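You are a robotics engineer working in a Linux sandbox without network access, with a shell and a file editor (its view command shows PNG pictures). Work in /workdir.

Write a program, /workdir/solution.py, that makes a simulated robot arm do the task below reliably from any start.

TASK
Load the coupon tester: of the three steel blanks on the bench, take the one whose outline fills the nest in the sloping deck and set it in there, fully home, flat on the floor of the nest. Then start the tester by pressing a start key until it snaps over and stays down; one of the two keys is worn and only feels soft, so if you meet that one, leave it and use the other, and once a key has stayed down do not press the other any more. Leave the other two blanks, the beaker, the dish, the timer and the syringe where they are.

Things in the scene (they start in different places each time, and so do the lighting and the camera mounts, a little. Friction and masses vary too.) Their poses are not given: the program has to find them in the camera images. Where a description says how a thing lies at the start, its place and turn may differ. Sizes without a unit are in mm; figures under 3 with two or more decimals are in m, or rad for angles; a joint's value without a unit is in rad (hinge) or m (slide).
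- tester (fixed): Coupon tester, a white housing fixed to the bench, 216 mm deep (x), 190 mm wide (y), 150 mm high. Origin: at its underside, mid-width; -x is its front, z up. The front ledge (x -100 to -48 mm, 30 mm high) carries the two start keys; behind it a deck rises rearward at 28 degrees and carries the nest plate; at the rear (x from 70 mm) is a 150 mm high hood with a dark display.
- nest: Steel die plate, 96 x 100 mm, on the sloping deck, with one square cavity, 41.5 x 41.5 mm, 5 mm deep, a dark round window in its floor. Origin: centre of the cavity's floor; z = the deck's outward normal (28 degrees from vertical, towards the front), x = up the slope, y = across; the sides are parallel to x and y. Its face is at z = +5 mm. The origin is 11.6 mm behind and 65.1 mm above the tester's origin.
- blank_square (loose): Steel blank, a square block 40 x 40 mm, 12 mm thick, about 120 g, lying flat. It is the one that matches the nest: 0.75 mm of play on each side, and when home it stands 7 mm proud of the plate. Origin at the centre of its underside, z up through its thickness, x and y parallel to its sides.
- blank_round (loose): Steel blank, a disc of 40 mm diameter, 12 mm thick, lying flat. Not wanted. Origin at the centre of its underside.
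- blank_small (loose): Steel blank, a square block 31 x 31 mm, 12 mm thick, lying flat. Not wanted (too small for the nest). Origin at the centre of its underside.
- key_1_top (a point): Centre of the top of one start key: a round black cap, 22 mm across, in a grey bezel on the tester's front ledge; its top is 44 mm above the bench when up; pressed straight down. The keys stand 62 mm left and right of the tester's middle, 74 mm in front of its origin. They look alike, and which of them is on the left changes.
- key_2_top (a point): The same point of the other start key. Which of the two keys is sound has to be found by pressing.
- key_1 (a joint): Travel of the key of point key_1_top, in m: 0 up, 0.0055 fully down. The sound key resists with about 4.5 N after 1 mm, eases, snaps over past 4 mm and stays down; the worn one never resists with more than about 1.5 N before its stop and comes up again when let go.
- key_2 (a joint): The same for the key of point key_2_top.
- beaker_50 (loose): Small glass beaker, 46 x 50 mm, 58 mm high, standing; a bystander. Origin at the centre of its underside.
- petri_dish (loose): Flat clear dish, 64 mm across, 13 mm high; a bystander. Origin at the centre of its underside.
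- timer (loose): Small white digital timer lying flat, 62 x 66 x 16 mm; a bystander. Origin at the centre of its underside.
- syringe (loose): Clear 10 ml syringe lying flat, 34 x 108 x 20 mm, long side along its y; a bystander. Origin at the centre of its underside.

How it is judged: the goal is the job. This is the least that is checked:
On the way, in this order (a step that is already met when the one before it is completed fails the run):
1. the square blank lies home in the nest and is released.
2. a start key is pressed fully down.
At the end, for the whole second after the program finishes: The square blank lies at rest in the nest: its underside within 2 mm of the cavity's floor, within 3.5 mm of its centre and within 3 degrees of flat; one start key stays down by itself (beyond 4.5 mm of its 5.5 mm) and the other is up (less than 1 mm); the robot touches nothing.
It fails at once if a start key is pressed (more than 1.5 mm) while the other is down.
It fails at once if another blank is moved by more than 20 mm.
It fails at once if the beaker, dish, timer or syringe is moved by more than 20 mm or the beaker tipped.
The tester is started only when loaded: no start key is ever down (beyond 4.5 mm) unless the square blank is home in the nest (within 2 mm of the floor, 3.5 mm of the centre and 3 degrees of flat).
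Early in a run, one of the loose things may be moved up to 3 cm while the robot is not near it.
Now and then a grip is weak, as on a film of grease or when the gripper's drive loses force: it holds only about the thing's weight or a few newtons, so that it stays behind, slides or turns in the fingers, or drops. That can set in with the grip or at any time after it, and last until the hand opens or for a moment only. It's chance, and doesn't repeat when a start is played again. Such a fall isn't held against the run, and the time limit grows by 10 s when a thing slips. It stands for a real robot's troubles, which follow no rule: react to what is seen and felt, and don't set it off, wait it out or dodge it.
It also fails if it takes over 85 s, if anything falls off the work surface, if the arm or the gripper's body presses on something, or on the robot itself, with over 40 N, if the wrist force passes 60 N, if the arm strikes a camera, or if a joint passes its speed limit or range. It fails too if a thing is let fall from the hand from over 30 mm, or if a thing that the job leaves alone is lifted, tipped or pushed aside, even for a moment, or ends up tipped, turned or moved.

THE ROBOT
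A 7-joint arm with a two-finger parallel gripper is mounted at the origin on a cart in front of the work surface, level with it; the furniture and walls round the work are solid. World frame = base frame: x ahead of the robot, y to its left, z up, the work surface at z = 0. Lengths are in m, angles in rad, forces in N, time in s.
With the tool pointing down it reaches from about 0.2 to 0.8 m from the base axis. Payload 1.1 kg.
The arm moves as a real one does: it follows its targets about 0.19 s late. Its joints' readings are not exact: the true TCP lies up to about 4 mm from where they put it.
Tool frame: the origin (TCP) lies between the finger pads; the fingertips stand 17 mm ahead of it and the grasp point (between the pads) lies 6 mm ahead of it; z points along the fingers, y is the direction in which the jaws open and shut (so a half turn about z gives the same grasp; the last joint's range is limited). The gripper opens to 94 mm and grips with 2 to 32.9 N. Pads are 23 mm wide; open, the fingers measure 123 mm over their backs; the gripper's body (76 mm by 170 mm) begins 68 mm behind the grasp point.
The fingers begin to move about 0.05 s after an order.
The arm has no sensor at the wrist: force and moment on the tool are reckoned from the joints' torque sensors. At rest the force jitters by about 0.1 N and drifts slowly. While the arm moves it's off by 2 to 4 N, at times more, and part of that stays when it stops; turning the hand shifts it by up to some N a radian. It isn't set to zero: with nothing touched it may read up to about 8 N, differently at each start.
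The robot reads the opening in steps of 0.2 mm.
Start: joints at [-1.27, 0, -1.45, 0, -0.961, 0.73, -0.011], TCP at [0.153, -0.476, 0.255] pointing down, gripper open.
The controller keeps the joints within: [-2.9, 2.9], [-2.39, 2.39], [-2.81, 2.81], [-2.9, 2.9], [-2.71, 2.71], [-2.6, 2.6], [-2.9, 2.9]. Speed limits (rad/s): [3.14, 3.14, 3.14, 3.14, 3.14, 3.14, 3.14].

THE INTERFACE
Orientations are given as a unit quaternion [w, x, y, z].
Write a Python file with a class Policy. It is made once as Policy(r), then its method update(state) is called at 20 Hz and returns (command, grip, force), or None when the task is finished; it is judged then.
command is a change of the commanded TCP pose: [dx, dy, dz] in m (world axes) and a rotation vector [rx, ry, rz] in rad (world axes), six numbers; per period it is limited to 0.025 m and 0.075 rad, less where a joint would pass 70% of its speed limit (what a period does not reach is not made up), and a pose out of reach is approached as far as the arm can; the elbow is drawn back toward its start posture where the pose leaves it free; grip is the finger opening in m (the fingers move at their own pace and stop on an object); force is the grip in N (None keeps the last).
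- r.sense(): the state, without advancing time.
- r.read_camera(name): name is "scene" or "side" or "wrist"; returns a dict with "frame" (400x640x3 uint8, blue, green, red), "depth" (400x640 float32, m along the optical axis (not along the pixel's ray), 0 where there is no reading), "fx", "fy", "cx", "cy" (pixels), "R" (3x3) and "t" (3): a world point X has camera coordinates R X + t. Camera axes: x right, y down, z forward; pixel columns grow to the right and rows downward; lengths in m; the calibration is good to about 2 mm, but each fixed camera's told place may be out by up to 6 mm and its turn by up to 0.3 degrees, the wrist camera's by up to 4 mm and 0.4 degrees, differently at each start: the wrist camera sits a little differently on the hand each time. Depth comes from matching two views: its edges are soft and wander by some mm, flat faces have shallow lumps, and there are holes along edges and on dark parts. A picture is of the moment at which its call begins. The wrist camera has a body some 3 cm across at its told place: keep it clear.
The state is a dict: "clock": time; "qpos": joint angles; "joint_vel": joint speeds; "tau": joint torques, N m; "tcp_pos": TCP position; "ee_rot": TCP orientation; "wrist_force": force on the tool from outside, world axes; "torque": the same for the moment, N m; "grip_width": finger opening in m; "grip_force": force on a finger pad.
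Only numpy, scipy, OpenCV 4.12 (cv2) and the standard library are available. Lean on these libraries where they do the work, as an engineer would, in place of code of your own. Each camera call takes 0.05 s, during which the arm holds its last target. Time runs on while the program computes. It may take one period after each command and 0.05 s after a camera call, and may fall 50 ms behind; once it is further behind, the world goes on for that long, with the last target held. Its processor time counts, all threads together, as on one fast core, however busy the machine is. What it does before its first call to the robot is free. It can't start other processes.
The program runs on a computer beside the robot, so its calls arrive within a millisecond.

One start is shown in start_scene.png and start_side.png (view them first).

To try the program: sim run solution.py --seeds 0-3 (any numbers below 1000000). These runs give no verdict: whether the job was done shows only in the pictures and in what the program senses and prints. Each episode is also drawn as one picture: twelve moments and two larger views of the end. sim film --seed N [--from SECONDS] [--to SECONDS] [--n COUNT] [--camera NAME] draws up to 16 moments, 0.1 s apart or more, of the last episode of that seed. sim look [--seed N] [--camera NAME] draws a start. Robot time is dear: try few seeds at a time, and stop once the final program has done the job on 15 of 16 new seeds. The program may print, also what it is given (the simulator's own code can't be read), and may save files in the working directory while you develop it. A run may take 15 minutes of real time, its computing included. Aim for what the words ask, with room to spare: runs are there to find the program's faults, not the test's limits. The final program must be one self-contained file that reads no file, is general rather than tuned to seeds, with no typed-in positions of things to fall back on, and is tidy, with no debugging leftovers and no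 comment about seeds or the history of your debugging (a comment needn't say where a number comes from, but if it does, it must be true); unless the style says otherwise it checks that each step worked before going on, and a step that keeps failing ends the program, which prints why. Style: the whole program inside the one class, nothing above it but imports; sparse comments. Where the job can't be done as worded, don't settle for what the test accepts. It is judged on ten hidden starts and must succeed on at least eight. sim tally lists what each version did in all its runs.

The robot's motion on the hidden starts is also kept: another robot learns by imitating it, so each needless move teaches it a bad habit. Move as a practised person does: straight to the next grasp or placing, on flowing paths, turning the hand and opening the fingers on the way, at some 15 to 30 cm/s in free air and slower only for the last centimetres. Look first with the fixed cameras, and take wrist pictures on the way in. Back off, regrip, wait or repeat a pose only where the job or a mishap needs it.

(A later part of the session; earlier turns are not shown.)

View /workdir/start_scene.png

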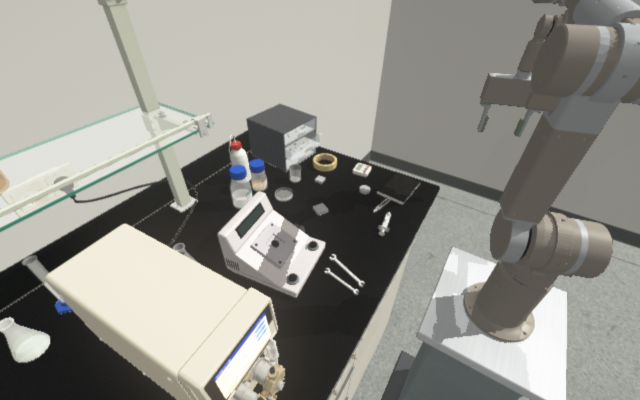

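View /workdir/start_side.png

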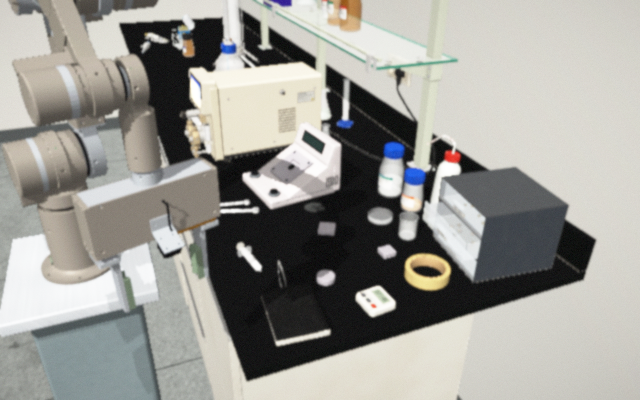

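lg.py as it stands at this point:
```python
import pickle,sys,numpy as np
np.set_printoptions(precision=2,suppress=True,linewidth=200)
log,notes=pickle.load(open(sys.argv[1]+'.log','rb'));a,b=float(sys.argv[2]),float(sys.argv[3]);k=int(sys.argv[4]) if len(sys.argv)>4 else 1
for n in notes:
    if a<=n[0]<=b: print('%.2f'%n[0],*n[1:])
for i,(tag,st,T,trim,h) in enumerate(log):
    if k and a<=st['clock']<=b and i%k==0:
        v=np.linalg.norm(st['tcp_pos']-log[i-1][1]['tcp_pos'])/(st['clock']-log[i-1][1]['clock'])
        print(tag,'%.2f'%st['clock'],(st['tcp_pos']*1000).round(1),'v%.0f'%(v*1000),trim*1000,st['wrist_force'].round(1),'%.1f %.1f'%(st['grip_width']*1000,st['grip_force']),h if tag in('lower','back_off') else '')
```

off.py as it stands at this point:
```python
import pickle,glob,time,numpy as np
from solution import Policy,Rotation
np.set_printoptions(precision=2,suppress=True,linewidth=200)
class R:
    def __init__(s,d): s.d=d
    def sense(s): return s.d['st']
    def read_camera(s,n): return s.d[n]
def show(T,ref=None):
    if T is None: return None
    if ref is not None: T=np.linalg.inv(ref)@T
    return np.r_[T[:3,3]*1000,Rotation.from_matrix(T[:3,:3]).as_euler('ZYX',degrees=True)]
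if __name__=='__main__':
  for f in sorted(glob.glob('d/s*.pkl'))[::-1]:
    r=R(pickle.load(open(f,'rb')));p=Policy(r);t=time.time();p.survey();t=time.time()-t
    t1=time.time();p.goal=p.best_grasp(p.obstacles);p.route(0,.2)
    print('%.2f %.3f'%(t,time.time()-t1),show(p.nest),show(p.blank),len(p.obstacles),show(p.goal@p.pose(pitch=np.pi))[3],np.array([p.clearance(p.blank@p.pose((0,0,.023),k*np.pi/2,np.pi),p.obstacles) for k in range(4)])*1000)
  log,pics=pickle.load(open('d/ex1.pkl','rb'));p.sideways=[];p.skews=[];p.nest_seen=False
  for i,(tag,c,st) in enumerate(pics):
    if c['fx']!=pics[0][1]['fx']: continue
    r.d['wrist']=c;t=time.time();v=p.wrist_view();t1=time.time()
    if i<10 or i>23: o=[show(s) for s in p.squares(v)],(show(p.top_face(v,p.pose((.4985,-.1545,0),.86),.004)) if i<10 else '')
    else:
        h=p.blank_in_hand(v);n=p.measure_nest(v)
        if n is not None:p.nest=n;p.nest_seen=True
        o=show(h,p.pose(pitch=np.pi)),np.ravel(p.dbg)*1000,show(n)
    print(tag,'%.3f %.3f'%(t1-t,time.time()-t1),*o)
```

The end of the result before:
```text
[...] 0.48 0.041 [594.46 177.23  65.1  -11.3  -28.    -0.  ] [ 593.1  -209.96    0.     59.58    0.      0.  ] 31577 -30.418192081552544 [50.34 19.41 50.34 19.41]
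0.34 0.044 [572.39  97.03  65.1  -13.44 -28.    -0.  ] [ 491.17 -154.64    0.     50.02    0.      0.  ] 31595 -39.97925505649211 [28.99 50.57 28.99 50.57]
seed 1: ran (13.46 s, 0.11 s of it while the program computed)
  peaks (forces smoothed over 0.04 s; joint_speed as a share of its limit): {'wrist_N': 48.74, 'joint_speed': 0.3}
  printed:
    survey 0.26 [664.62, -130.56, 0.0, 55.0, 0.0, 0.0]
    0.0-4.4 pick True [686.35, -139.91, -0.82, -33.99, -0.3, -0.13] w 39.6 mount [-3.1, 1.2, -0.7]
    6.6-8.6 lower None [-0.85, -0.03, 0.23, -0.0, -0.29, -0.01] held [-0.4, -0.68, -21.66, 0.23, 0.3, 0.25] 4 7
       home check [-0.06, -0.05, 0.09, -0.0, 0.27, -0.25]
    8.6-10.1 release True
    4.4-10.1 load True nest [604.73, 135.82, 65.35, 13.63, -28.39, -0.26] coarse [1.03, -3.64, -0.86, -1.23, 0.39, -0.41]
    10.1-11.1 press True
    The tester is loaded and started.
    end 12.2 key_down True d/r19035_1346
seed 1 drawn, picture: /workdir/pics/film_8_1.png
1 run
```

```bash
cd /workdir; python3 lg.py d/r19035_1346 0 13
```

View /workdir/pics/film_8_1.png

```text
2.21 sq [[661.31, -130.61, -0.13, -34.08, -0.25, -0.3]]
2.46 sq [[684.67, -140.55, -0.03, -34.78, -0.54, -0.47]]
2.71 sq [[685.26, -140.23, -0.36, -35.17, -0.31, -0.07]]
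2.96 sq [[686.04, -140.02, -0.57, -34.88, -0.19, 0.14]]
3.21 sq [[686.35, -139.91, -0.82, -33.99, -0.3, -0.13]]
4.41 load [-0.43, -0.65, -21.75, 0.0, 0.35, 0.12] [606.86, 132.59, 65.1, 12.24, -28.0, -0.0]
4.76 load [-0.41, -0.71, -21.76, 0.23, 0.39, 0.14] [606.86, 132.59, 65.1, 12.24, -28.0, -0.0]
5.16 load [-0.42, -0.73, -21.73, 0.28, 0.19, 0.1] [606.86, 132.59, 65.1, 12.24, -28.0, -0.0]
5.51 load [-0.45, -0.68, -21.7, 0.23, 0.33, 0.24] [606.86, 132.59, 65.1, 12.24, -28.0, -0.0]
5.91 load [-0.44, -0.73, -21.72, 0.1, 0.27, -0.13] [604.56, 134.88, 65.26, 13.48, -28.22, -0.34]
6.26 load [-0.42, -0.74, -21.72, 0.23, 0.22, -0.06] [604.79, 135.52, 65.62, 13.55, -28.15, -0.23]
6.56 load [-0.47, -0.68, -21.69, 0.26, 0.37, 0.27] [604.75, 135.71, 65.53, 13.6, -28.25, -0.25]
6.86 load [-0.4, -0.68, -21.66, 0.23, 0.3, 0.25] [604.74, 135.74, 65.48, 13.63, -28.24, -0.32]
8.56 load [-0.4, -0.69, -21.64, 0.26, 0.29, 0.25] [604.73, 135.82, 65.35, 13.63, -28.39, -0.26]
9.26 top [-0.06, -0.05, 0.09, -0.0, 0.27, -0.25]
pick 0.00 [ 153.3 -475.5  254.7] v-55 [0. 0. 0.] [-0.2 -2.4 -0.6] 94.0 0.0 
pick 0.31 [ 153.3 -475.5  254.7] v0 [0. 0. 0.] [-0.3 -2.3 -0.7] 94.0 0.0 
pick 0.36 [ 153.3 -475.5  254.7] v0 [0. 0. 0.] [-0.2 -2.4 -0.8] 89.7 0.0 
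pick 0.41 [ 154.1 -475.2  254.9] v17 [0. 0. 0.] [-1.9 -1.7 -0.5] 81.4 0.0 
pick 0.46 [ 156.8 -474.2  255.6] v59 [0. 0. 0.] [-1.7 -2.6 -0.7] 71.9 0.0 
pick 0.51 [ 161.1 -472.1  255.8] v96 [0. 0. 0.] [-2.1 -3.5  0.2] 62.5 0.0 
pick 0.56 [ 166.7 -468.4  255.4] v135 [0. 0. 0.] [-1.5 -3.2 -0.4] 58.3 0.0 
pick 0.61 [ 173.6 -463.4  254.7] v171 [0. 0. 0.] [ 0.1 -3.2 -0.3] 56.9 0.0 
pick 0.66 [ 181.7 -457.9  253.9] v196 [0. 0. 0.] [-0.5 -2.1 -0.7] 56.4 0.0 
pick 0.71 [ 190.8 -451.9  253.1] v217 [0. 0. 0.] [-2.8 -2.7 -1.2] 56.1 0.0 
pick 0.76 [ 200.4 -445.5  252.2] v231 [0. 0. 0.] [-1.4 -2.4 -1.8] 56.1 0.0 
pick 0.81 [ 210.4 -438.9  251.3] v240 [0. 0. 0.] [-1.7 -2.4 -0.3] 56.1 0.0 
pick 0.86 [ 220.5 -432.1  250.2] v245 [0. 0. 0.] [-2.6 -2.3 -0.8] 55.9 0.0 
pick 0.91 [ 230.8 -425.3  249.1] v248 [0. 0. 0.] [-0.6 -1.5  0.1] 55.9 0.0 
pick 0.96 [ 241.  -418.4  247.9] v248 [0. 0. 0.] [-1.1 -3.1 -1.5] 55.9 0.0 
pick 1.01 [ 251.4 -411.5  246.6] v250 [0. 0. 0.] [-1.9 -3.8 -0.8] 55.9 0.0 
pick 1.06 [ 261.6 -404.5  245.3] v250 [0. 0. 0.] [-1.3 -2.9 -0.8] 55.9 0.0 
pick 1.11 [ 271.8 -397.3  243.9] v250 [0. 0. 0.] [-1.  -1.9 -1.2] 55.9 0.0 
pick 1.16 [ 281.8 -390.1  242.8] v249 [0. 0. 0.] [-0.8 -2.9 -0.3] 55.9 0.0 
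pick 1.21 [ 291.8 -382.7  242. ] v248 [0. 0. 0.] [-1.  -2.8 -0.3] 55.9 0.0 
pick 1.26 [ 301.6 -375.3  241.7] v247 [0. 0. 0.] [-0.5 -2.2 -0.6] 55.9 0.0 
pick 1.31 [ 311.7 -368.2  241.1] v247 [0. 0. 0.] [-1.  -1.1  0.2] 55.9 0.0 
pick 1.36 [ 321.9 -361.2  239.7] v248 [0. 0. 0.] [-1.7 -1.6  0.4] 55.9 0.0 
pick 1.41 [ 331.9 -354.   237.5] v250 [0. 0. 0.] [-0.7 -2.7 -0.7] 55.9 0.0 
pick 1.46 [ 341.6 -346.6  234.7] v251 [0. 0. 0.] [-1.8 -1.7 -0.4] 55.9 0.0 
pick 1.51 [ 351.1 -339.1  231.4] v251 [0. 0. 0.] [-0.6 -2.3 -0.4] 55.9 0.0 
pick 1.56 [ 360.6 -331.7  228.3] v250 [0. 0. 0.] [-0.1 -1.6  0.1] 55.9 0.0 
pick 1.61 [ 370.5 -324.6  225.8] v248 [0. 0. 0.] [-0.5 -1.4 -0.7] 55.9 0.0 
pick 1.66 [ 380.7 -317.9  223.6] v248 [0. 0. 0.] [-0.4 -2.1 -1.5] 55.9 0.0 
pick 1.71 [ 390.9 -311.1  221.5] v248 [0. 0. 0.] [-0.7 -2.4 -0.3] 55.9 0.0 
pick 1.76 [ 401.1 -304.4  219.3] v248 [0. 0. 0.] [-0.9 -2.3 -0.2] 55.9 0.0 
pick 1.81 [ 411.3 -297.7  217. ] v249 [0. 0. 0.] [-1.3 -1.7 -0.6] 55.9 0.0 
pick 1.86 [ 421.6 -291.   214.6] v249 [0. 0. 0.] [-1.4 -1.6  0.3] 55.9 0.0 
pick 1.91 [ 431.9 -284.4  212.1] v250 [0. 0. 0.] [-0.4 -2.3  0.7] 55.9 0.0 
pick 1.96 [ 442.2 -277.8  209.5] v251 [0. 0. 0.] [-0.8 -1.2 -0. ] 55.9 0.0 
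pick 2.01 [ 452.5 -271.2  206.8] v251 [0. 0. 0.] [-0.1 -1.2 -0.7] 55.9 0.0 
pick 2.06 [ 462.7 -264.5  204. ] v250 [0. 0. 0.] [-0.8 -2.4 -1.4] 55.9 0.0 
pick 2.11 [ 472.7 -257.7  201. ] v249 [0. 0. 0.] [ 0.6 -2.1  0.8] 55.9 0.0 
pick 2.16 [ 482.7 -251.   198. ] v249 [0. 0. 0.] [-1.3 -1.4 -1.1] 55.9 0.0 
pick 2.21 [ 492.7 -244.3  194.7] v249 [0. 0. 0.] [ 0.7 -1.1  0.3] 55.9 0.0 
pick 2.31 [ 512.1 -231.4  187.9] v243 [0. 0. 0.] [ 0.2 -1.2 -0.7] 55.9 0.0 
pick 2.36 [ 520.  -225.7  184.7] v204 [0. 0. 0.] [-0.7 -1.9 -0.1] 55.9 0.0 
pick 2.41 [ 529.4 -219.2  181.2] v239 [0. 0. 0.] [-1.3  0.1 -0.1] 55.9 0.0 
pick 2.46 [ 539.7 -212.1  177. ] v265 [0. 0. 0.] [-1.2 -2.2 -0.9] 55.9 0.0 
pick 2.56 [ 559.1 -198.   167.5] v258 [0. 0. 0.] [ 1.1 -0.1 -0.2] 55.9 0.0 
pick 2.61 [ 566.7 -192.4  163.3] v207 [0. 0. 0.] [-1.2 -0.7 -0.3] 55.9 0.0 
pick 2.66 [ 577.  -187.7  159.2] v240 [0. 0. 0.] [-1.9 -1.6 -0.9] 55.9 0.0 
pick 2.71 [ 590.6 -183.1  154.2] v306 [0. 0. 0.] [-0.3  0.3  0.6] 55.9 0.0 
pick 2.81 [ 616.1 -172.6  140.3] v308 [0. 0. 0.] [ 1.8 -1.   0.8] 55.9 0.0 
pick 2.86 [ 624.9 -168.   133.6] v240 [0. 0. 0.] [-0. -1. -0.] 55.9 0.0 
pick 2.91 [ 634.5 -163.6  126.7] v254 [0. 0. 0.] [-0.3 -0.8  0.4] 55.9 0.0 
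pick 2.96 [ 644.6 -159.2  118.6] v272 [0. 0. 0.] [ 0.9 -1.   1.1] 55.9 0.0 
pick 3.06 [ 659.6 -151.4  101. ] v244 [0. 0. 0.] [0.8 0.1 1.1] 55.9 0.0 
pick 3.11 [ 663.9 -148.6   93.4] v183 [0. 0. 0.] [ 0.8 -0.6 -0. ] 55.9 0.0 
pick 3.16 [ 668.1 -146.4   86. ] v175 [0. 0. 0.] [ 1.6 -1.7  0.7] 55.9 0.0 
pick 3.21 [ 671.8 -144.7   78.1] v180 [0. 0. 0.] [ 1.9 -0.7  1. ] 55.9 0.0 
pick 3.31 [ 677.3 -142.5   62.6] v165 [0. 0. 0.] [0.2 0.3 0.3] 55.9 0.0 
pick 3.36 [ 679.1 -142.    56.7] v126 [0. 0. 0.] [0.5 0.6 1. ] 55.9 0.0 
pick 3.41 [ 681.2 -141.6   51.2] v117 [0. 0. 0.] [1.2 0.  1.6] 55.9 0.0 
pick 3.46 [ 682.8 -141.3   45.8] v113 [0. 0. 0.] [ 0.9 -0.7  1.9] 55.9 0.0 
pick 3.51 [ 683.9 -141.    40.8] v103 [0. 0. 0.] [1.4 1.3 0. ] 55.9 0.0 
pick 3.56 [ 684.8 -140.8   36.6] v86 [0. 0. 0.] [1.2 0.4 0.6] 55.9 0.0 
pick 3.61 [ 685.6 -140.6   33.2] v69 [0. 0. 0.] [1.3 0.2 0.1] 55.9 0.0 
pick 3.66 [ 686.3 -140.5   30.6] v53 [0. 0. 0.] [0.3 0.1 0.3] 55.9 0.0 
pick 3.71 [ 686.8 -140.5   28.7] v40 [0. 0. 0.] [ 1.2  0.6 -0.5] 55.9 0.0 
settle 3.76 [ 687.1 -140.5   27.6] v23 [-0.25  0.17 -0.53] [-0.8  1.2  4. ] 55.9 2.6 
settle 3.81 [ 687.5 -140.5   26.7] v19 [-0.52  0.31 -1.02] [-0.3  1.6 -0.7] 55.9 0.0 
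settle 3.86 [ 687.8 -140.5   25.9] v17 [-0.76  0.4  -1.39] [0.1 0.7 0.5] 55.9 0.1 
settle 3.91 [ 687.9 -140.4   25.5] v10 [-0.96  0.46 -1.66] [0.1 0.5 1.6] 55.9 0.1 
settle 3.96 [ 688.2 -140.4   25.2] v7 [-1.14  0.49 -1.86] [0.2 0.5 1.7] 55.9 0.1 
settle 4.01 [ 688.4 -140.4   25.1] v5 [-1.28  0.5  -1.99] [-0.2  0.5  1.4] 55.9 0.1 
settle 4.06 [ 688.2 -140.3   24.5] v13 [-1.41  0.52 -2.08] [0.4 0.4 0.4] 55.9 0.0 
settle 4.11 [ 687.6 -140.1   23.6] v22 [-1.5   0.53 -2.15] [ 2.1  1.  -0.5] 55.9 0.0 
settle 4.16 [ 686.9 -140.    22.7] v22 [-1.53  0.53 -2.13] [1.5 0.2 0.4] 55.9 0.0 
pick 4.21 [ 686.4 -139.8   22. ] v19 [-1.53  0.53 -2.13] [ 1.8 -0.6 -0.3] 55.9 0.0 
pick 4.26 [ 686.  -139.7   21.4] v13 [-1.53  0.53 -2.13] [ 1.8 -0.5  0.5] 55.9 0.0 
pick 4.31 [ 685.7 -139.7   21. ] v9 [-1.53  0.53 -2.13] [1.6 0.2 0.3] 51.5 0.0 
pick 4.36 [ 685.6 -139.7   20.8] v5 [-1.53  0.53 -2.13] [ 0.8  0.6 -0.2] 43.5 0.0 
load 4.41 [ 685.6 -139.7   20.8] v1 [-1.53  0.53 -2.13] [ 0.5 -0.1  1.2] 39.6 30.0 
load 4.51 [ 685.6 -139.7   20.8] v0 [-1.53  0.53 -2.13] [ 0.1 -0.2  1. ] 39.6 30.0 
load 4.56 [ 685.6 -139.7   20.8] v0 [-1.53  0.53 -2.13] [ 0.1 -0.   1. ] 39.6 30.0 
load 4.61 [ 685.6 -139.7   20.8] v1 [-1.53  0.53 -2.13] [ 1.7 -0.4 -0.4] 39.6 30.0 
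load 4.66 [ 684.4 -139.1   21.7] v31 [-1.53  0.53 -2.13] [ 1.4 -0.4 -3. ] 39.6 30.0 
load 4.71 [ 682.7 -137.9   25.2] v82 [-1.53  0.53 -2.13] [ 2.6  0.1 -5.6] 39.6 30.0 
load 4.76 [ 681.6 -136.5   31.5] v133 [-1.53  0.53 -2.13] [ 1.1 -0.5 -3.4] 39.6 30.0 
load 4.86 [ 681.2 -132.    51.2] v202 [-1.53  0.53 -2.13] [ 2.  -0.9 -3.6] 39.6 30.0 
load 4.91 [ 680.3 -129.    60.7] v199 [-1.53  0.53 -2.13] [ 2.2 -2.3 -4.4] 39.6 30.0 
load 4.96 [ 677.  -124.1   70.1] v223 [-1.53  0.53 -2.13] [ 2.2 -1.8 -4.2] 39.6 30.0 
load 5.01 [ 672.9 -117.6   80.3] v255 [-1.53  0.53 -2.13] [ 2.9 -0.7 -3.4] 39.6 30.0 
load 5.06 [ 668.8 -110.3   90.7] v267 [-1.53  0.53 -2.13] [ 1.3 -1.1 -3.8] 39.6 30.0 
load 5.11 [ 664.5 -102.7  100.6] v264 [-1.53  0.53 -2.13] [ 1.2 -0.5 -1.7] 39.6 30.0 
load 5.16 [659.8 -94.7 109.4] v255 [-1.53  0.53 -2.13] [ 1.1 -0.8 -1.6] 39.6 30.0 
load 5.26 [649.7 -77.3 124.1] v250 [-1.53  0.53 -2.13] [ 1.4  0.2 -2.2] 39.6 30.0 
load 5.31 [645.2 -69.5 129.7] v211 [-1.53  0.53 -2.13] [ 2.6  0.  -2. ] 39.6 30.0 
load 5.36 [640.5 -60.5 134.8] v227 [-1.53  0.53 -2.13] [ 2.2 -1.3 -2.4] 39.6 30.0 
load 5.41 [635.  -50.  139.9] v259 [-1.53  0.53 -2.13] [ 1.  -1.1 -1.9] 39.6 30.0 
load 5.46 [629.1 -39.1 144.8] v266 [-1.53  0.53 -2.13] [ 1.9  0.5 -1.8] 39.6 30.0 
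load 5.51 [623.3 -28.4 149.4] v260 [-1.53  0.53 -2.13] [ 1.3  0.3 -1.4] 39.6 30.0 
load 5.61 [612.1  -7.8 156.7] v246 [-1.53  0.53 -2.13] [ 1.1  0.8 -1.8] 39.6 30.0 
load 5.66 [607.6   1.  159.1] v203 [-1.53  0.53 -2.13] [ 1.1 -0.  -0.4] 39.6 30.0 
load 5.71 [603.1  11.3 161.1] v229 [-1.53  0.53 -2.13] [ 1.9 -1.  -2.1] 39.6 30.0 
load 5.76 [597.3  23.3 162.4] v269 [-1.53  0.53 -2.13] [ 1.2 -0.3 -0.9] 39.6 30.0 
load 5.81 [591.3  35.7 163.2] v275 [-1.53  0.53 -2.13] [-0.  -0.2 -1.5] 39.6 30.0 
load 5.86 [585.7  47.7 163.3] v264 [-1.53  0.53 -2.13] [ 0.1 -0.2 -0.7] 39.6 30.0 
load 5.91 [580.7  59.8 162.5] v263 [-1.53  0.53 -2.13] [ 0.8  1.1 -0.2] 39.6 30.0 
load 6.01 [572.7  82.5 158.1] v245 [-1.53  0.53 -2.13] [ 0.3  1.5 -1.2] 39.6 30.0 
load 6.06 [570.6  90.6 155.4] v176 [-1.53  0.53 -2.13] [ 0.7  0.7 -0.3] 39.6 30.0 
load 6.11 [569.6  98.7 152.2] v176 [-1.53  0.53 -2.13] [-1.4  0.5 -1.6] 39.6 30.0 
load 6.16 [569.4 106.8 149.1] v172 [-1.53  0.53 -2.13] [-1.5  0.8 -0.3] 39.6 30.0 
load 6.21 [570.1 113.7 144.7] v165 [-1.53  0.53 -2.13] [-1.4  1.2  1.2] 39.6 30.0 
load 6.26 [571.5 119.1 139. ] v159 [-1.53  0.53 -2.13] [-1.6  2.2  0.4] 39.6 30.0 
load 6.36 [574.5 125.7 125.6] v152 [-1.53  0.53 -2.13] [-0.5  2.   0.3] 39.6 30.0 
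load 6.41 [575.5 127.3 119.9] v121 [-1.53  0.53 -2.13] [-0.8  1.9  0.7] 39.6 30.0 
load 6.46 [577.2 128.6 114.9] v109 [-1.53  0.53 -2.13] [-0.2  1.3 -0.1] 39.6 30.0 
load 6.51 [578.6 129.6 109.8] v108 [-1.53  0.53 -2.13] [0.2 1.4 1. ] 39.6 30.0 
lower 6.56 [579.5 130.1 104.9] v99 [-0.44  0.65 -1.55] [ 0.2  3.5 -0. ] 39.6 30.0 [-5.94, -0.23, 21.28, -0.12, 0.5, 0.26]
lower 6.66 [580.8 130.6  97.7] v74 [ 0.39  0.76 -1.1 ] [-0.9  2.6  0.9] 39.6 30.0 [-6.94, -0.18, 18.25, -0.12, 0.6, 0.26]
lower 6.71 [581.4 130.9  95.6] v44 [ 1.03  0.82 -0.77] [-2.1  2.1  1.1] 39.6 30.0 [-7.33, 0.03, 16.08, -0.09, 0.61, 0.27]
lower 6.76 [582.9 131.6  94.3] v41 [ 1.52  0.85 -0.51] [-1.7  0.6  0.6] 39.6 30.0 [-6.47, 0.26, 14.22, -0.08, 0.5, 0.22]
lower 6.81 [585.1 132.1  93.7] v47 [ 1.88  0.91 -0.31] [-0.3  2.6  0.6] 39.6 30.0 [-4.73, 0.23, 12.6, -0.04, 0.33, 0.14]
lower 6.86 [587.3 132.6  93.3] v45 [ 1.84  0.88 -0.34] [-0.8  2.4 -0.5] 39.6 30.0 [-1.21, 0.17, 10.07, -0.05, -0.0, 0.08]
lower 6.96 [590.5 133.4  92.7] v34 [ 1.67  0.81 -0.43] [-0.6  2.   0.3] 39.6 30.0 [-0.07, 0.18, 9.08, -0.05, -0.06, 0.06]
lower 7.01 [591.5 133.6  92.4] v21 [ 1.46  0.75 -0.55] [-0.7  1.4  0.4] 39.6 30.0 [0.69, 0.13, 8.34, -0.05, -0.09, 0.05]
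lower 7.06 [592.2 133.7  91.9] v17 [ 1.23  0.69 -0.67] [-0.7  0.7 -0.4] 39.6 30.0 [1.14, 0.09, 7.63, -0.03, -0.1, 0.03]
lower 7.11 [592.8 133.8  91.5] v14 [ 1.03  0.64 -0.79] [-2.   1.2 -0.2] 39.6 30.0 [1.43, 0.04, 6.99, -0.02, -0.1, 0.02]
lower 7.16 [593.  133.9  91. ] v11 [ 0.86  0.61 -0.88] [-2.2  1.2 -0.4] 39.6 30.0 [1.42, 0.02, 6.46, -0.01, -0.1, 0.01]
lower 7.21 [593.1 133.9  90.7] v6 [ 0.74  0.57 -0.95] [-2.4  0.8  0.1] 39.6 30.0 [1.33, 0.02, 6.15, -0.01, -0.09, 0.0]
lower 7.26 [593.2 133.9  90.7] v3 [ 0.58  0.54 -1.03] [-2.3  1.1 -0.1] 39.6 30.0 [1.47, 0.0, 6.06, -0.0, -0.11, 0.0]
lower 7.31 [593.4 133.9  90.8] v4 [ 0.38  0.49 -1.14] [-2.6  1.3  0.4] 39.6 30.0 [1.69, -0.02, 6.05, -0.0, -0.15, -0.0]
lower 7.36 [593.6 134.   90.9] v4 [ 0.14  0.44 -1.27] [-2.6  0.8  0.4] 39.6 30.0 [1.91, -0.03, 6.07, -0.0, -0.18, -0.0]
lower 7.41 [593.7 134.   91. ] v3 [-0.11  0.39 -1.41] [-2.5  0.9  0.4] 39.6 30.0 [2.09, -0.05, 6.08, -0.0, -0.21, -0.01]
lower 7.46 [593.9 134.   91.1] v3 [-0.38  0.33 -1.56] [-3.1  1.1 -0.1] 39.6 30.0 [2.26, -0.04, 6.08, 0.0, -0.23, -0.01]
lower 7.51 [594.  134.   91.2] v3 [-0.66  0.26 -1.71] [-3.1  1.3  0.1] 39.6 30.0 [2.42, -0.04, 6.08, 0.0, -0.26, -0.01]
lower 7.56 [594.1 134.1  91.2] v3 [-0.93  0.2  -1.86] [-2.9  1.3  0.1] 39.6 30.0 [2.6, -0.07, 6.09, 0.0, -0.29, -0.01]
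lower 7.61 [594.3 134.1  91.3] v3 [-1.14  0.14 -1.98] [-2.8  1.8 -0.4] 39.6 30.0 [2.78, -0.07, 6.09, 0.0, -0.32, -0.01]
lower 7.66 [594.4 134.1  91.4] v3 [-1.31  0.09 -2.07] [-2.3  1.2 -0.4] 39.6 30.0 [2.95, -0.07, 6.09, 0.0, -0.35, -0.01]
lower 7.71 [594.6 134.1  91.5] v3 [-1.44  0.04 -2.15] [-1.6  1.7  0.3] 39.6 30.0 [3.11, -0.08, 6.07, 0.0, -0.38, -0.01]
lower 7.76 [594.2 134.1  90.8] v15 [-1.54  0.   -2.2 ] [-0.6  1.6  1.2] 39.6 30.0 [2.45, -0.06, 5.68, 0.0, -0.35, -0.01]
lower 7.81 [593.3 133.9  89.7] v28 [-1.54  0.   -2.2 ] [-0.2  1.8  0.5] 39.6 30.0 [1.12, -0.04, 5.12, 0.0, -0.25, -0.01]
lower 7.86 [592.5 133.7  88.6] v27 [-1.54  0.   -2.2 ] [0.  1.5 0.1] 39.6 30.0 [-0.16, -0.01, 4.58, 0.0, -0.16, -0.01]
lower 7.91 [592.1 133.6  88. ] v16 [-1.54  0.   -2.2 ] [0.7 1.6 0.4] 39.6 30.0 [-0.85, 0.0, 4.19, -0.0, -0.13, -0.01]
lower 7.96 [592.2 133.6  87.8] v4 [-1.54  0.   -2.2 ] [1.1 1.  0.9] 39.6 30.0 [-0.83, -0.01, 4.0, -0.0, -0.17, -0.01]
lower 8.01 [592.2 133.7  87.7] v2 [-1.54  0.   -2.2 ] [1.5 1.2 1.2] 39.6 30.0 [-0.84, 0.01, 3.89, -0.0, -0.19, -0.01]
lower 8.06 [592.3 133.6  87.6] v1 [-1.54  0.   -2.2 ] [1.  1.3 1.4] 39.6 30.0 [-0.83, -0.01, 3.82, -0.0, -0.2, -0.01]
lower 8.11 [592.3 133.7  87.6] v1 [-1.54  0.   -2.2 ] [1.1 1.2 1.3] 39.6 30.0 [-0.84, -0.0, 3.76, 0.0, -0.21, -0.01]
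lower 8.16 [592.3 133.7  87.5] v1 [-1.54  0.   -2.2 ] [1.1 1.6 1.2] 39.6 30.0 [-0.82, -0.0, 3.71, -0.0, -0.22, -0.01]
lower 8.21 [592.4 133.7  87.5] v1 [-1.54  0.   -2.2 ] [0.5 1.5 1. ] 39.6 30.0 [-0.81, 0.01, 3.67, 0.0, -0.23, -0.01]
lower 8.26 [592.5 133.7  87.3] v5 [-1.54  0.   -2.2 ] [-0.3  1.3  1.1] 39.6 30.0 [-0.76, -0.02, 3.4, -0.0, -0.24, -0.01]
lower 8.31 [592.7 133.7  86.7] v12 [-1.54  0.   -2.2 ] [-0.1  0.8  1.3] 39.6 30.0 [-0.83, -0.01, 2.8, 0.0, -0.24, -0.01]
lower 8.36 [593.  133.8  86.1] v15 [-1.54  0.   -2.2 ] [-0.3  0.5  1.6] 39.6 30.0 [-0.85, -0.01, 2.06, -0.0, -0.26, -0.01]
lower 8.41 [593.4 133.9  85.4] v15 [-1.54  0.   -2.2 ] [-0.1  2.4  1.5] 39.6 30.0 [-0.85, -0.02, 1.31, -0.0, -0.28, -0.01]
lower 8.46 [593.7 134.   84.8] v14 [-1.54  0.   -2.2 ] [-0.1  2.2  1.8] 39.6 30.0 [-0.84, -0.04, 0.59, 0.0, -0.29, -0.01]
lower 8.51 [593.9 134.   84.4] v7 [-1.54  0.   -2.2 ] [-8.6 -0.5 17.1] 39.6 39.4 [-0.86, -0.03, 0.22, -0.0, -0.29, -0.01]
release 8.56 [593.9 134.   84.4] v0 [-1.54  0.   -2.2 ] [-9.  -0.5 17. ] 39.6 39.1 
release 8.66 [593.9 134.   84.4] v0 [-1.54  0.   -2.2 ] [-9.  -0.4 16.8] 39.6 39.0 
release 8.71 [594.3 132.5  84.6] v32 [-1.54  0.   -2.2 ] [ -7.5 -19.6  21.5] 44.0 11.5 
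release 8.76 [595.  130.2  84.9] v49 [-1.54  0.   -2.2 ] [ -9.4 -28.3  27.3] 51.0 15.4 
release 8.81 [595.4 128.8  85.1] v28 [-1.54  0.   -2.2 ] [-11.5 -32.2  33.7] 53.9 18.6 
release 8.86 [595.5 128.4  85.2] v10 [-1.54  0.   -2.2 ] [-12.3 -33.1  33. ] 55.2 18.2 
release 8.91 [595.5 128.3  85.2] v2 [-1.54  0.   -2.2 ] [-10.1 -26.7  26.1] 55.4 14.3 
release 8.96 [595.  129.8  85.3] v32 [-1.54  0.   -2.2 ] [-1.6  3.  -1.1] 55.6 0.0 
release 9.01 [593.6 131.6  86.1] v48 [-1.54  0.   -2.2 ] [ 1.9  1.9 -1.2] 55.9 0.0 
release 9.06 [590.  131.6  88. ] v81 [-1.54  0.   -2.2 ] [ 1.9  2.3 -0.4] 55.9 0.0 
release 9.11 [585.1 131.1  92.1] v128 [-1.54  0.   -2.2 ] [-0.5  1.  -0.4] 55.9 0.0 
release 9.16 [577.9 129.8  96. ] v165 [-1.54  0.   -2.2 ] [ 1.4  2.2 -0.3] 55.9 0.0 
release 9.21 [570.  126.5 100.2] v191 [-1.54  0.   -2.2 ] [-0.2  3.3 -0.6] 51.5 0.0 
release 9.26 [564.2 121.6 106.4] v196 [-1.54  0.   -2.2 ] [-1.3  3.9 -1.5] 43.5 0.0 
release 9.36 [558.1 110.1 119.5] v185 [-1.54  0.   -2.2 ] [ 0.5  1.6 -0. ] 24.1 0.0 
release 9.41 [555.6 104.7 122.1] v131 [-1.54  0.   -2.2 ] [ 2.   4.2 -0.3] 13.9 0.0 
release 9.46 [550.6  98.  121.4] v167 [-1.54  0.   -2.2 ] [1.4 4.  0.4] 5.1 0.0 
release 9.51 [546.   91.2 118.8] v173 [-1.54  0.   -2.2 ] [0.6 4.4 1.8] 1.7 0.0 
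release 9.56 [543.1  85.3 114.9] v153 [-1.54  0.   -2.2 ] [1.6 2.8 1.3] 0.7 0.0 
release 9.61 [541.1  79.8 109.7] v156 [-1.54  0.   -2.2 ] [1.2 3.  2.3] 0.5 0.0 
release 9.66 [539.2  74.6 103.8] v162 [-1.54  0.   -2.2 ] [2.6 2.9 1.1] 0.5 0.0 
release 9.71 [537.4  70.5  97.7] v152 [-1.54  0.   -2.2 ] [1.3 3.9 0.7] 0.5 0.0 
release 9.76 [535.6  67.1  92. ] v138 [-1.54  0.   -2.2 ] [1.1 2.7 0.2] 0.5 0.0 
release 9.81 [534.5  64.1  87.4] v112 [-1.54  0.   -2.2 ] [0.9 3.1 1. ] 0.5 0.0 
release 9.86 [533.7  61.6  83.9] v87 [-1.54  0.   -2.2 ] [ 1.1  2.5 -0.8] 0.5 0.0 
release 9.91 [533.9  59.7  81.1] v68 [-1.54  0.   -2.2 ] [-0.9  3.1  0.5] 0.5 0.0 
release 9.96 [535.5  58.5  78.8] v63 [-1.54  0.   -2.2 ] [ 0.8  1.6 -0.4] 0.5 0.0 
release 10.01 [536.4  57.5  76. ] v61 [-1.54  0.   -2.2 ] [1.2 2.7 1.1] 0.5 0.0 
press 10.06 [536.2  56.8  73. ] v61 [-1.54  0.   -2.2 ] [1.5 3.2 1.1] 0.5 0.0 
press 10.11 [535.8  56.2  70.4] v55 [-1.54  0.   -2.2 ] [0.7 2.3 1.5] 0.5 0.0 
press 10.16 [535.4  55.8  68.3] v43 [-1.54  0.   -2.2 ] [1.8 1.5 1.5] 0.5 0.0 
press 10.21 [535.3  55.6  66.7] v32 [-1.54  0.   -2.2 ] [2.2 1.7 0.1] 0.5 0.0 
press 10.26 [535.3  55.4  65.4] v27 [-1.54  0.   -2.2 ] [1.2 2.3 0.8] 0.5 0.0 
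press 10.31 [535.3  55.3  64.2] v24 [-1.54  0.   -2.2 ] [1.4 2.8 0.7] 0.5 0.0 
press 10.36 [535.3  55.2  63. ] v23 [-1.54  0.   -2.2 ] [1.4 2.2 0.9] 0.5 0.0 
press 10.41 [535.2  55.1  62. ] v20 [-1.54  0.   -2.2 ] [1.3 1.9 1.5] 0.5 0.0 
press 10.46 [535.1  55.1  61.2] v17 [-1.54  0.   -2.2 ] [1.9 2.9 1.8] 0.5 0.0 
press 10.51 [535.1  55.1  60.5] v14 [-1.54  0.   -2.2 ] [2.1 3.5 1.9] 0.5 0.0 
press 10.56 [535.1  55.   60.1] v8 [-1.54  0.   -2.2 ] [0.9 3.4 3.9] 0.5 1.3 
press 10.61 [535.1  55.   59.9] v4 [-1.54  0.   -2.2 ] [0.9 3.1 4.3] 0.5 1.7 
press 10.66 [535.1  55.   59.6] v5 [-1.54  0.   -2.2 ] [0.3 2.8 5.4] 0.5 2.1 
press 10.71 [535.1  55.1  59.2] v8 [-1.54  0.   -2.2 ] [-0.   2.5  5.5] 0.5 2.3 
press 10.76 [535.1  55.1  58.7] v10 [-1.54  0.   -2.2 ] [0.  1.9 5.3] 0.5 2.2 
press 10.81 [535.1  55.   58.1] v13 [-1.54  0.   -2.2 ] [0.6 2.  4.9] 0.5 1.8 
press 10.86 [535.   55.   57.3] v15 [-1.54  0.   -2.2 ] [1.5 3.2 3.7] 0.5 1.0 
press 10.91 [535.1  55.   56.4] v18 [-1.54  0.   -2.2 ] [1.5 2.5 0.7] 0.5 0.0 
press 10.96 [535.1  55.   55.6] v16 [-1.54  0.   -2.2 ] [1.4 2.5 0.4] 0.5 0.0 
press 11.01 [534.9  55.   55. ] v12 [-1.54  0.   -2.2 ] [1.8 2.5 0.7] 0.5 0.0 
 11.06 [534.9  55.   54.7] v5 [-1.54  0.   -2.2 ] [1.1 3.1 4.4] 0.5 1.9 
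 11.11 [534.9  55.   54.7] v0 [-1.54  0.   -2.2 ] [0.9 3.1 5.4] 0.5 2.5 
 11.16 [534.9  55.   54.7] v0 [-1.54  0.   -2.2 ] [0.8 3.  5.3] 0.5 2.5 
 11.21 [534.9  55.   54.7] v0 [-1.54  0.   -2.2 ] [0.7 2.8 5.6] 0.5 2.5 
 11.26 [534.9  55.   54.7] v0 [-1.54  0.   -2.2 ] [0.8 2.9 5.5] 0.5 2.5 
 11.31 [534.9  55.   54.8] v2 [-1.54  0.   -2.2 ] [3.9 2.9 2.4] 0.5 1.2 
 11.36 [532.6  54.8  55.7] v49 [-1.54  0.   -2.2 ] [ 3.   2.2 -2.2] 0.5 0.0 
 11.41 [530.5  54.6  59.3] v84 [-1.54  0.   -2.2 ] [ 0.8  2.1 -2. ] 0.5 0.0 
 11.46 [530.7  54.6  65.2] v119 [-1.54  0.   -2.2 ] [ 0.7  2.4 -1.5] 0.5 0.0 
 11.51 [532.2  54.8  72.2] v143 [-1.54  0.   -2.2 ] [ 1.5  2.3 -2.8] 0.5 0.0 
 11.61 [534.6  55.   84.5] v125 [-1.54  0.   -2.2 ] [ 0.4  2.3 -2.2] 0.5 0.0 
 11.66 [535.2  55.   88.4] v80 [-1.54  0.   -2.2 ] [ 0.7  1.3 -2. ] 0.5 0.0 
 11.71 [535.2  55.1  91.2] v55 [-1.54  0.   -2.2 ] [ 0.7  1.6 -3. ] 0.5 0.0 
 11.76 [535.   55.   93.4] v44 [-1.54  0.   -2.2 ] [ 1.2  2.9 -3.5] 0.5 0.0 
settle 11.81 [534.9  55.   95.1] v35 [-1.16  0.09 -1.78] [ 0.2  1.4 -2.7] 0.5 0.0 
settle 11.86 [534.9  55.   96.7] v30 [-0.86  0.16 -1.49] [ 1.   0.9 -2.2] 0.5 0.0 
settle 11.91 [535.   55.   97.9] v24 [-0.64  0.21 -1.23] [ 1.5  1.9 -2.8] 0.5 0.0 
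settle 11.96 [535.1  55.   98.8] v18 [-0.49  0.26 -1.1 ] [ 1.4  1.8 -1.9] 0.5 0.0 
settle 12.01 [535.3  55.1  99.4] v13 [-0.37  0.3  -1.01] [ 1.3  1.5 -2.5] 0.5 0.0 
settle 12.06 [535.5  55.1 100. ] v13 [-0.3   0.33 -0.95] [ 0.9  1.3 -1.6] 0.5 0.0 
settle 12.11 [535.8  55.1 100.4] v11 [-0.26  0.37 -0.95] [ 0.7  1.3 -2. ] 0.5 0.0 
 12.16 [536.   55.1 100.8] v9 [-0.26  0.37 -0.95] [ 1.3  1.4 -2.2] 0.5 0.0
```

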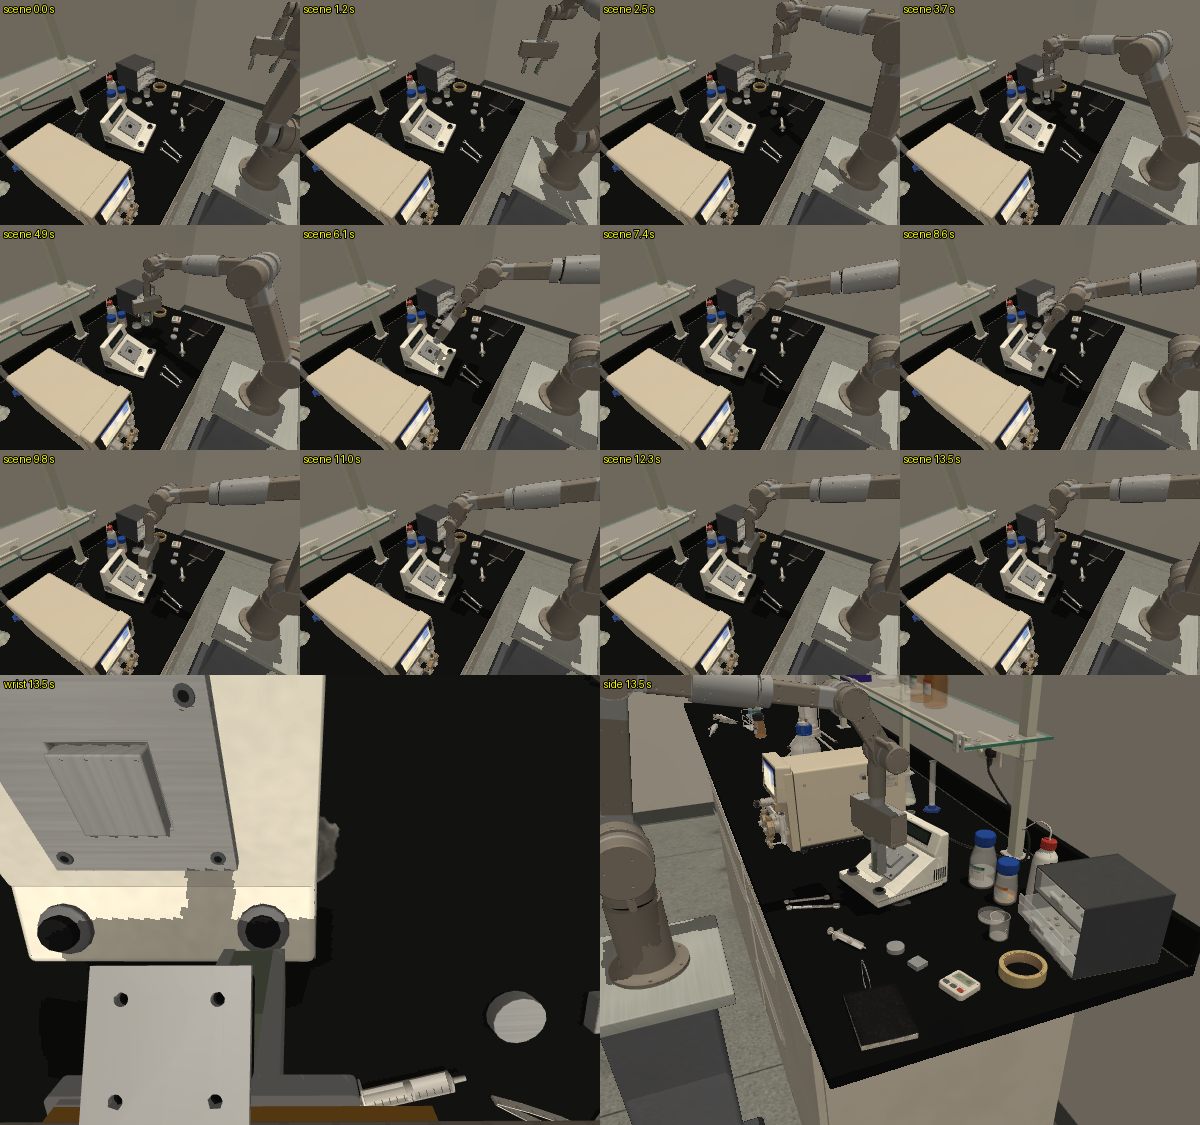

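```bash
cd /workdir; cat > v6.py <<'E'
from off import *
import sys,cv2
pics=pickle.load(open(sys.argv[1]+'.p0','rb'))
r=R({n:c for n,c,st in pics[:3]});r.d['st']=pics[0][2];p=Policy(r);p.survey()
rows=[]
for i in map(int,sys.argv[2:]):
    r.d['wrist']=pics[i][1];v=p.wrist_view();h=cv2.applyColorMap(np.clip((v['points'][...,2]+.003)/.02*255,0,255).astype('u1'),cv2.COLORMAP_JET);h[~v['valid']]=0
    rows.append(np.hstack([v['frame'],h]))
cv2.imwrite('pics/o.png',cv2.resize(np.vstack(rows),None,fx=1.3,fy=1.3))
E
python3 v6.py d/r19035_1346 3 6 7 8
```

View /workdir/pics/o.png

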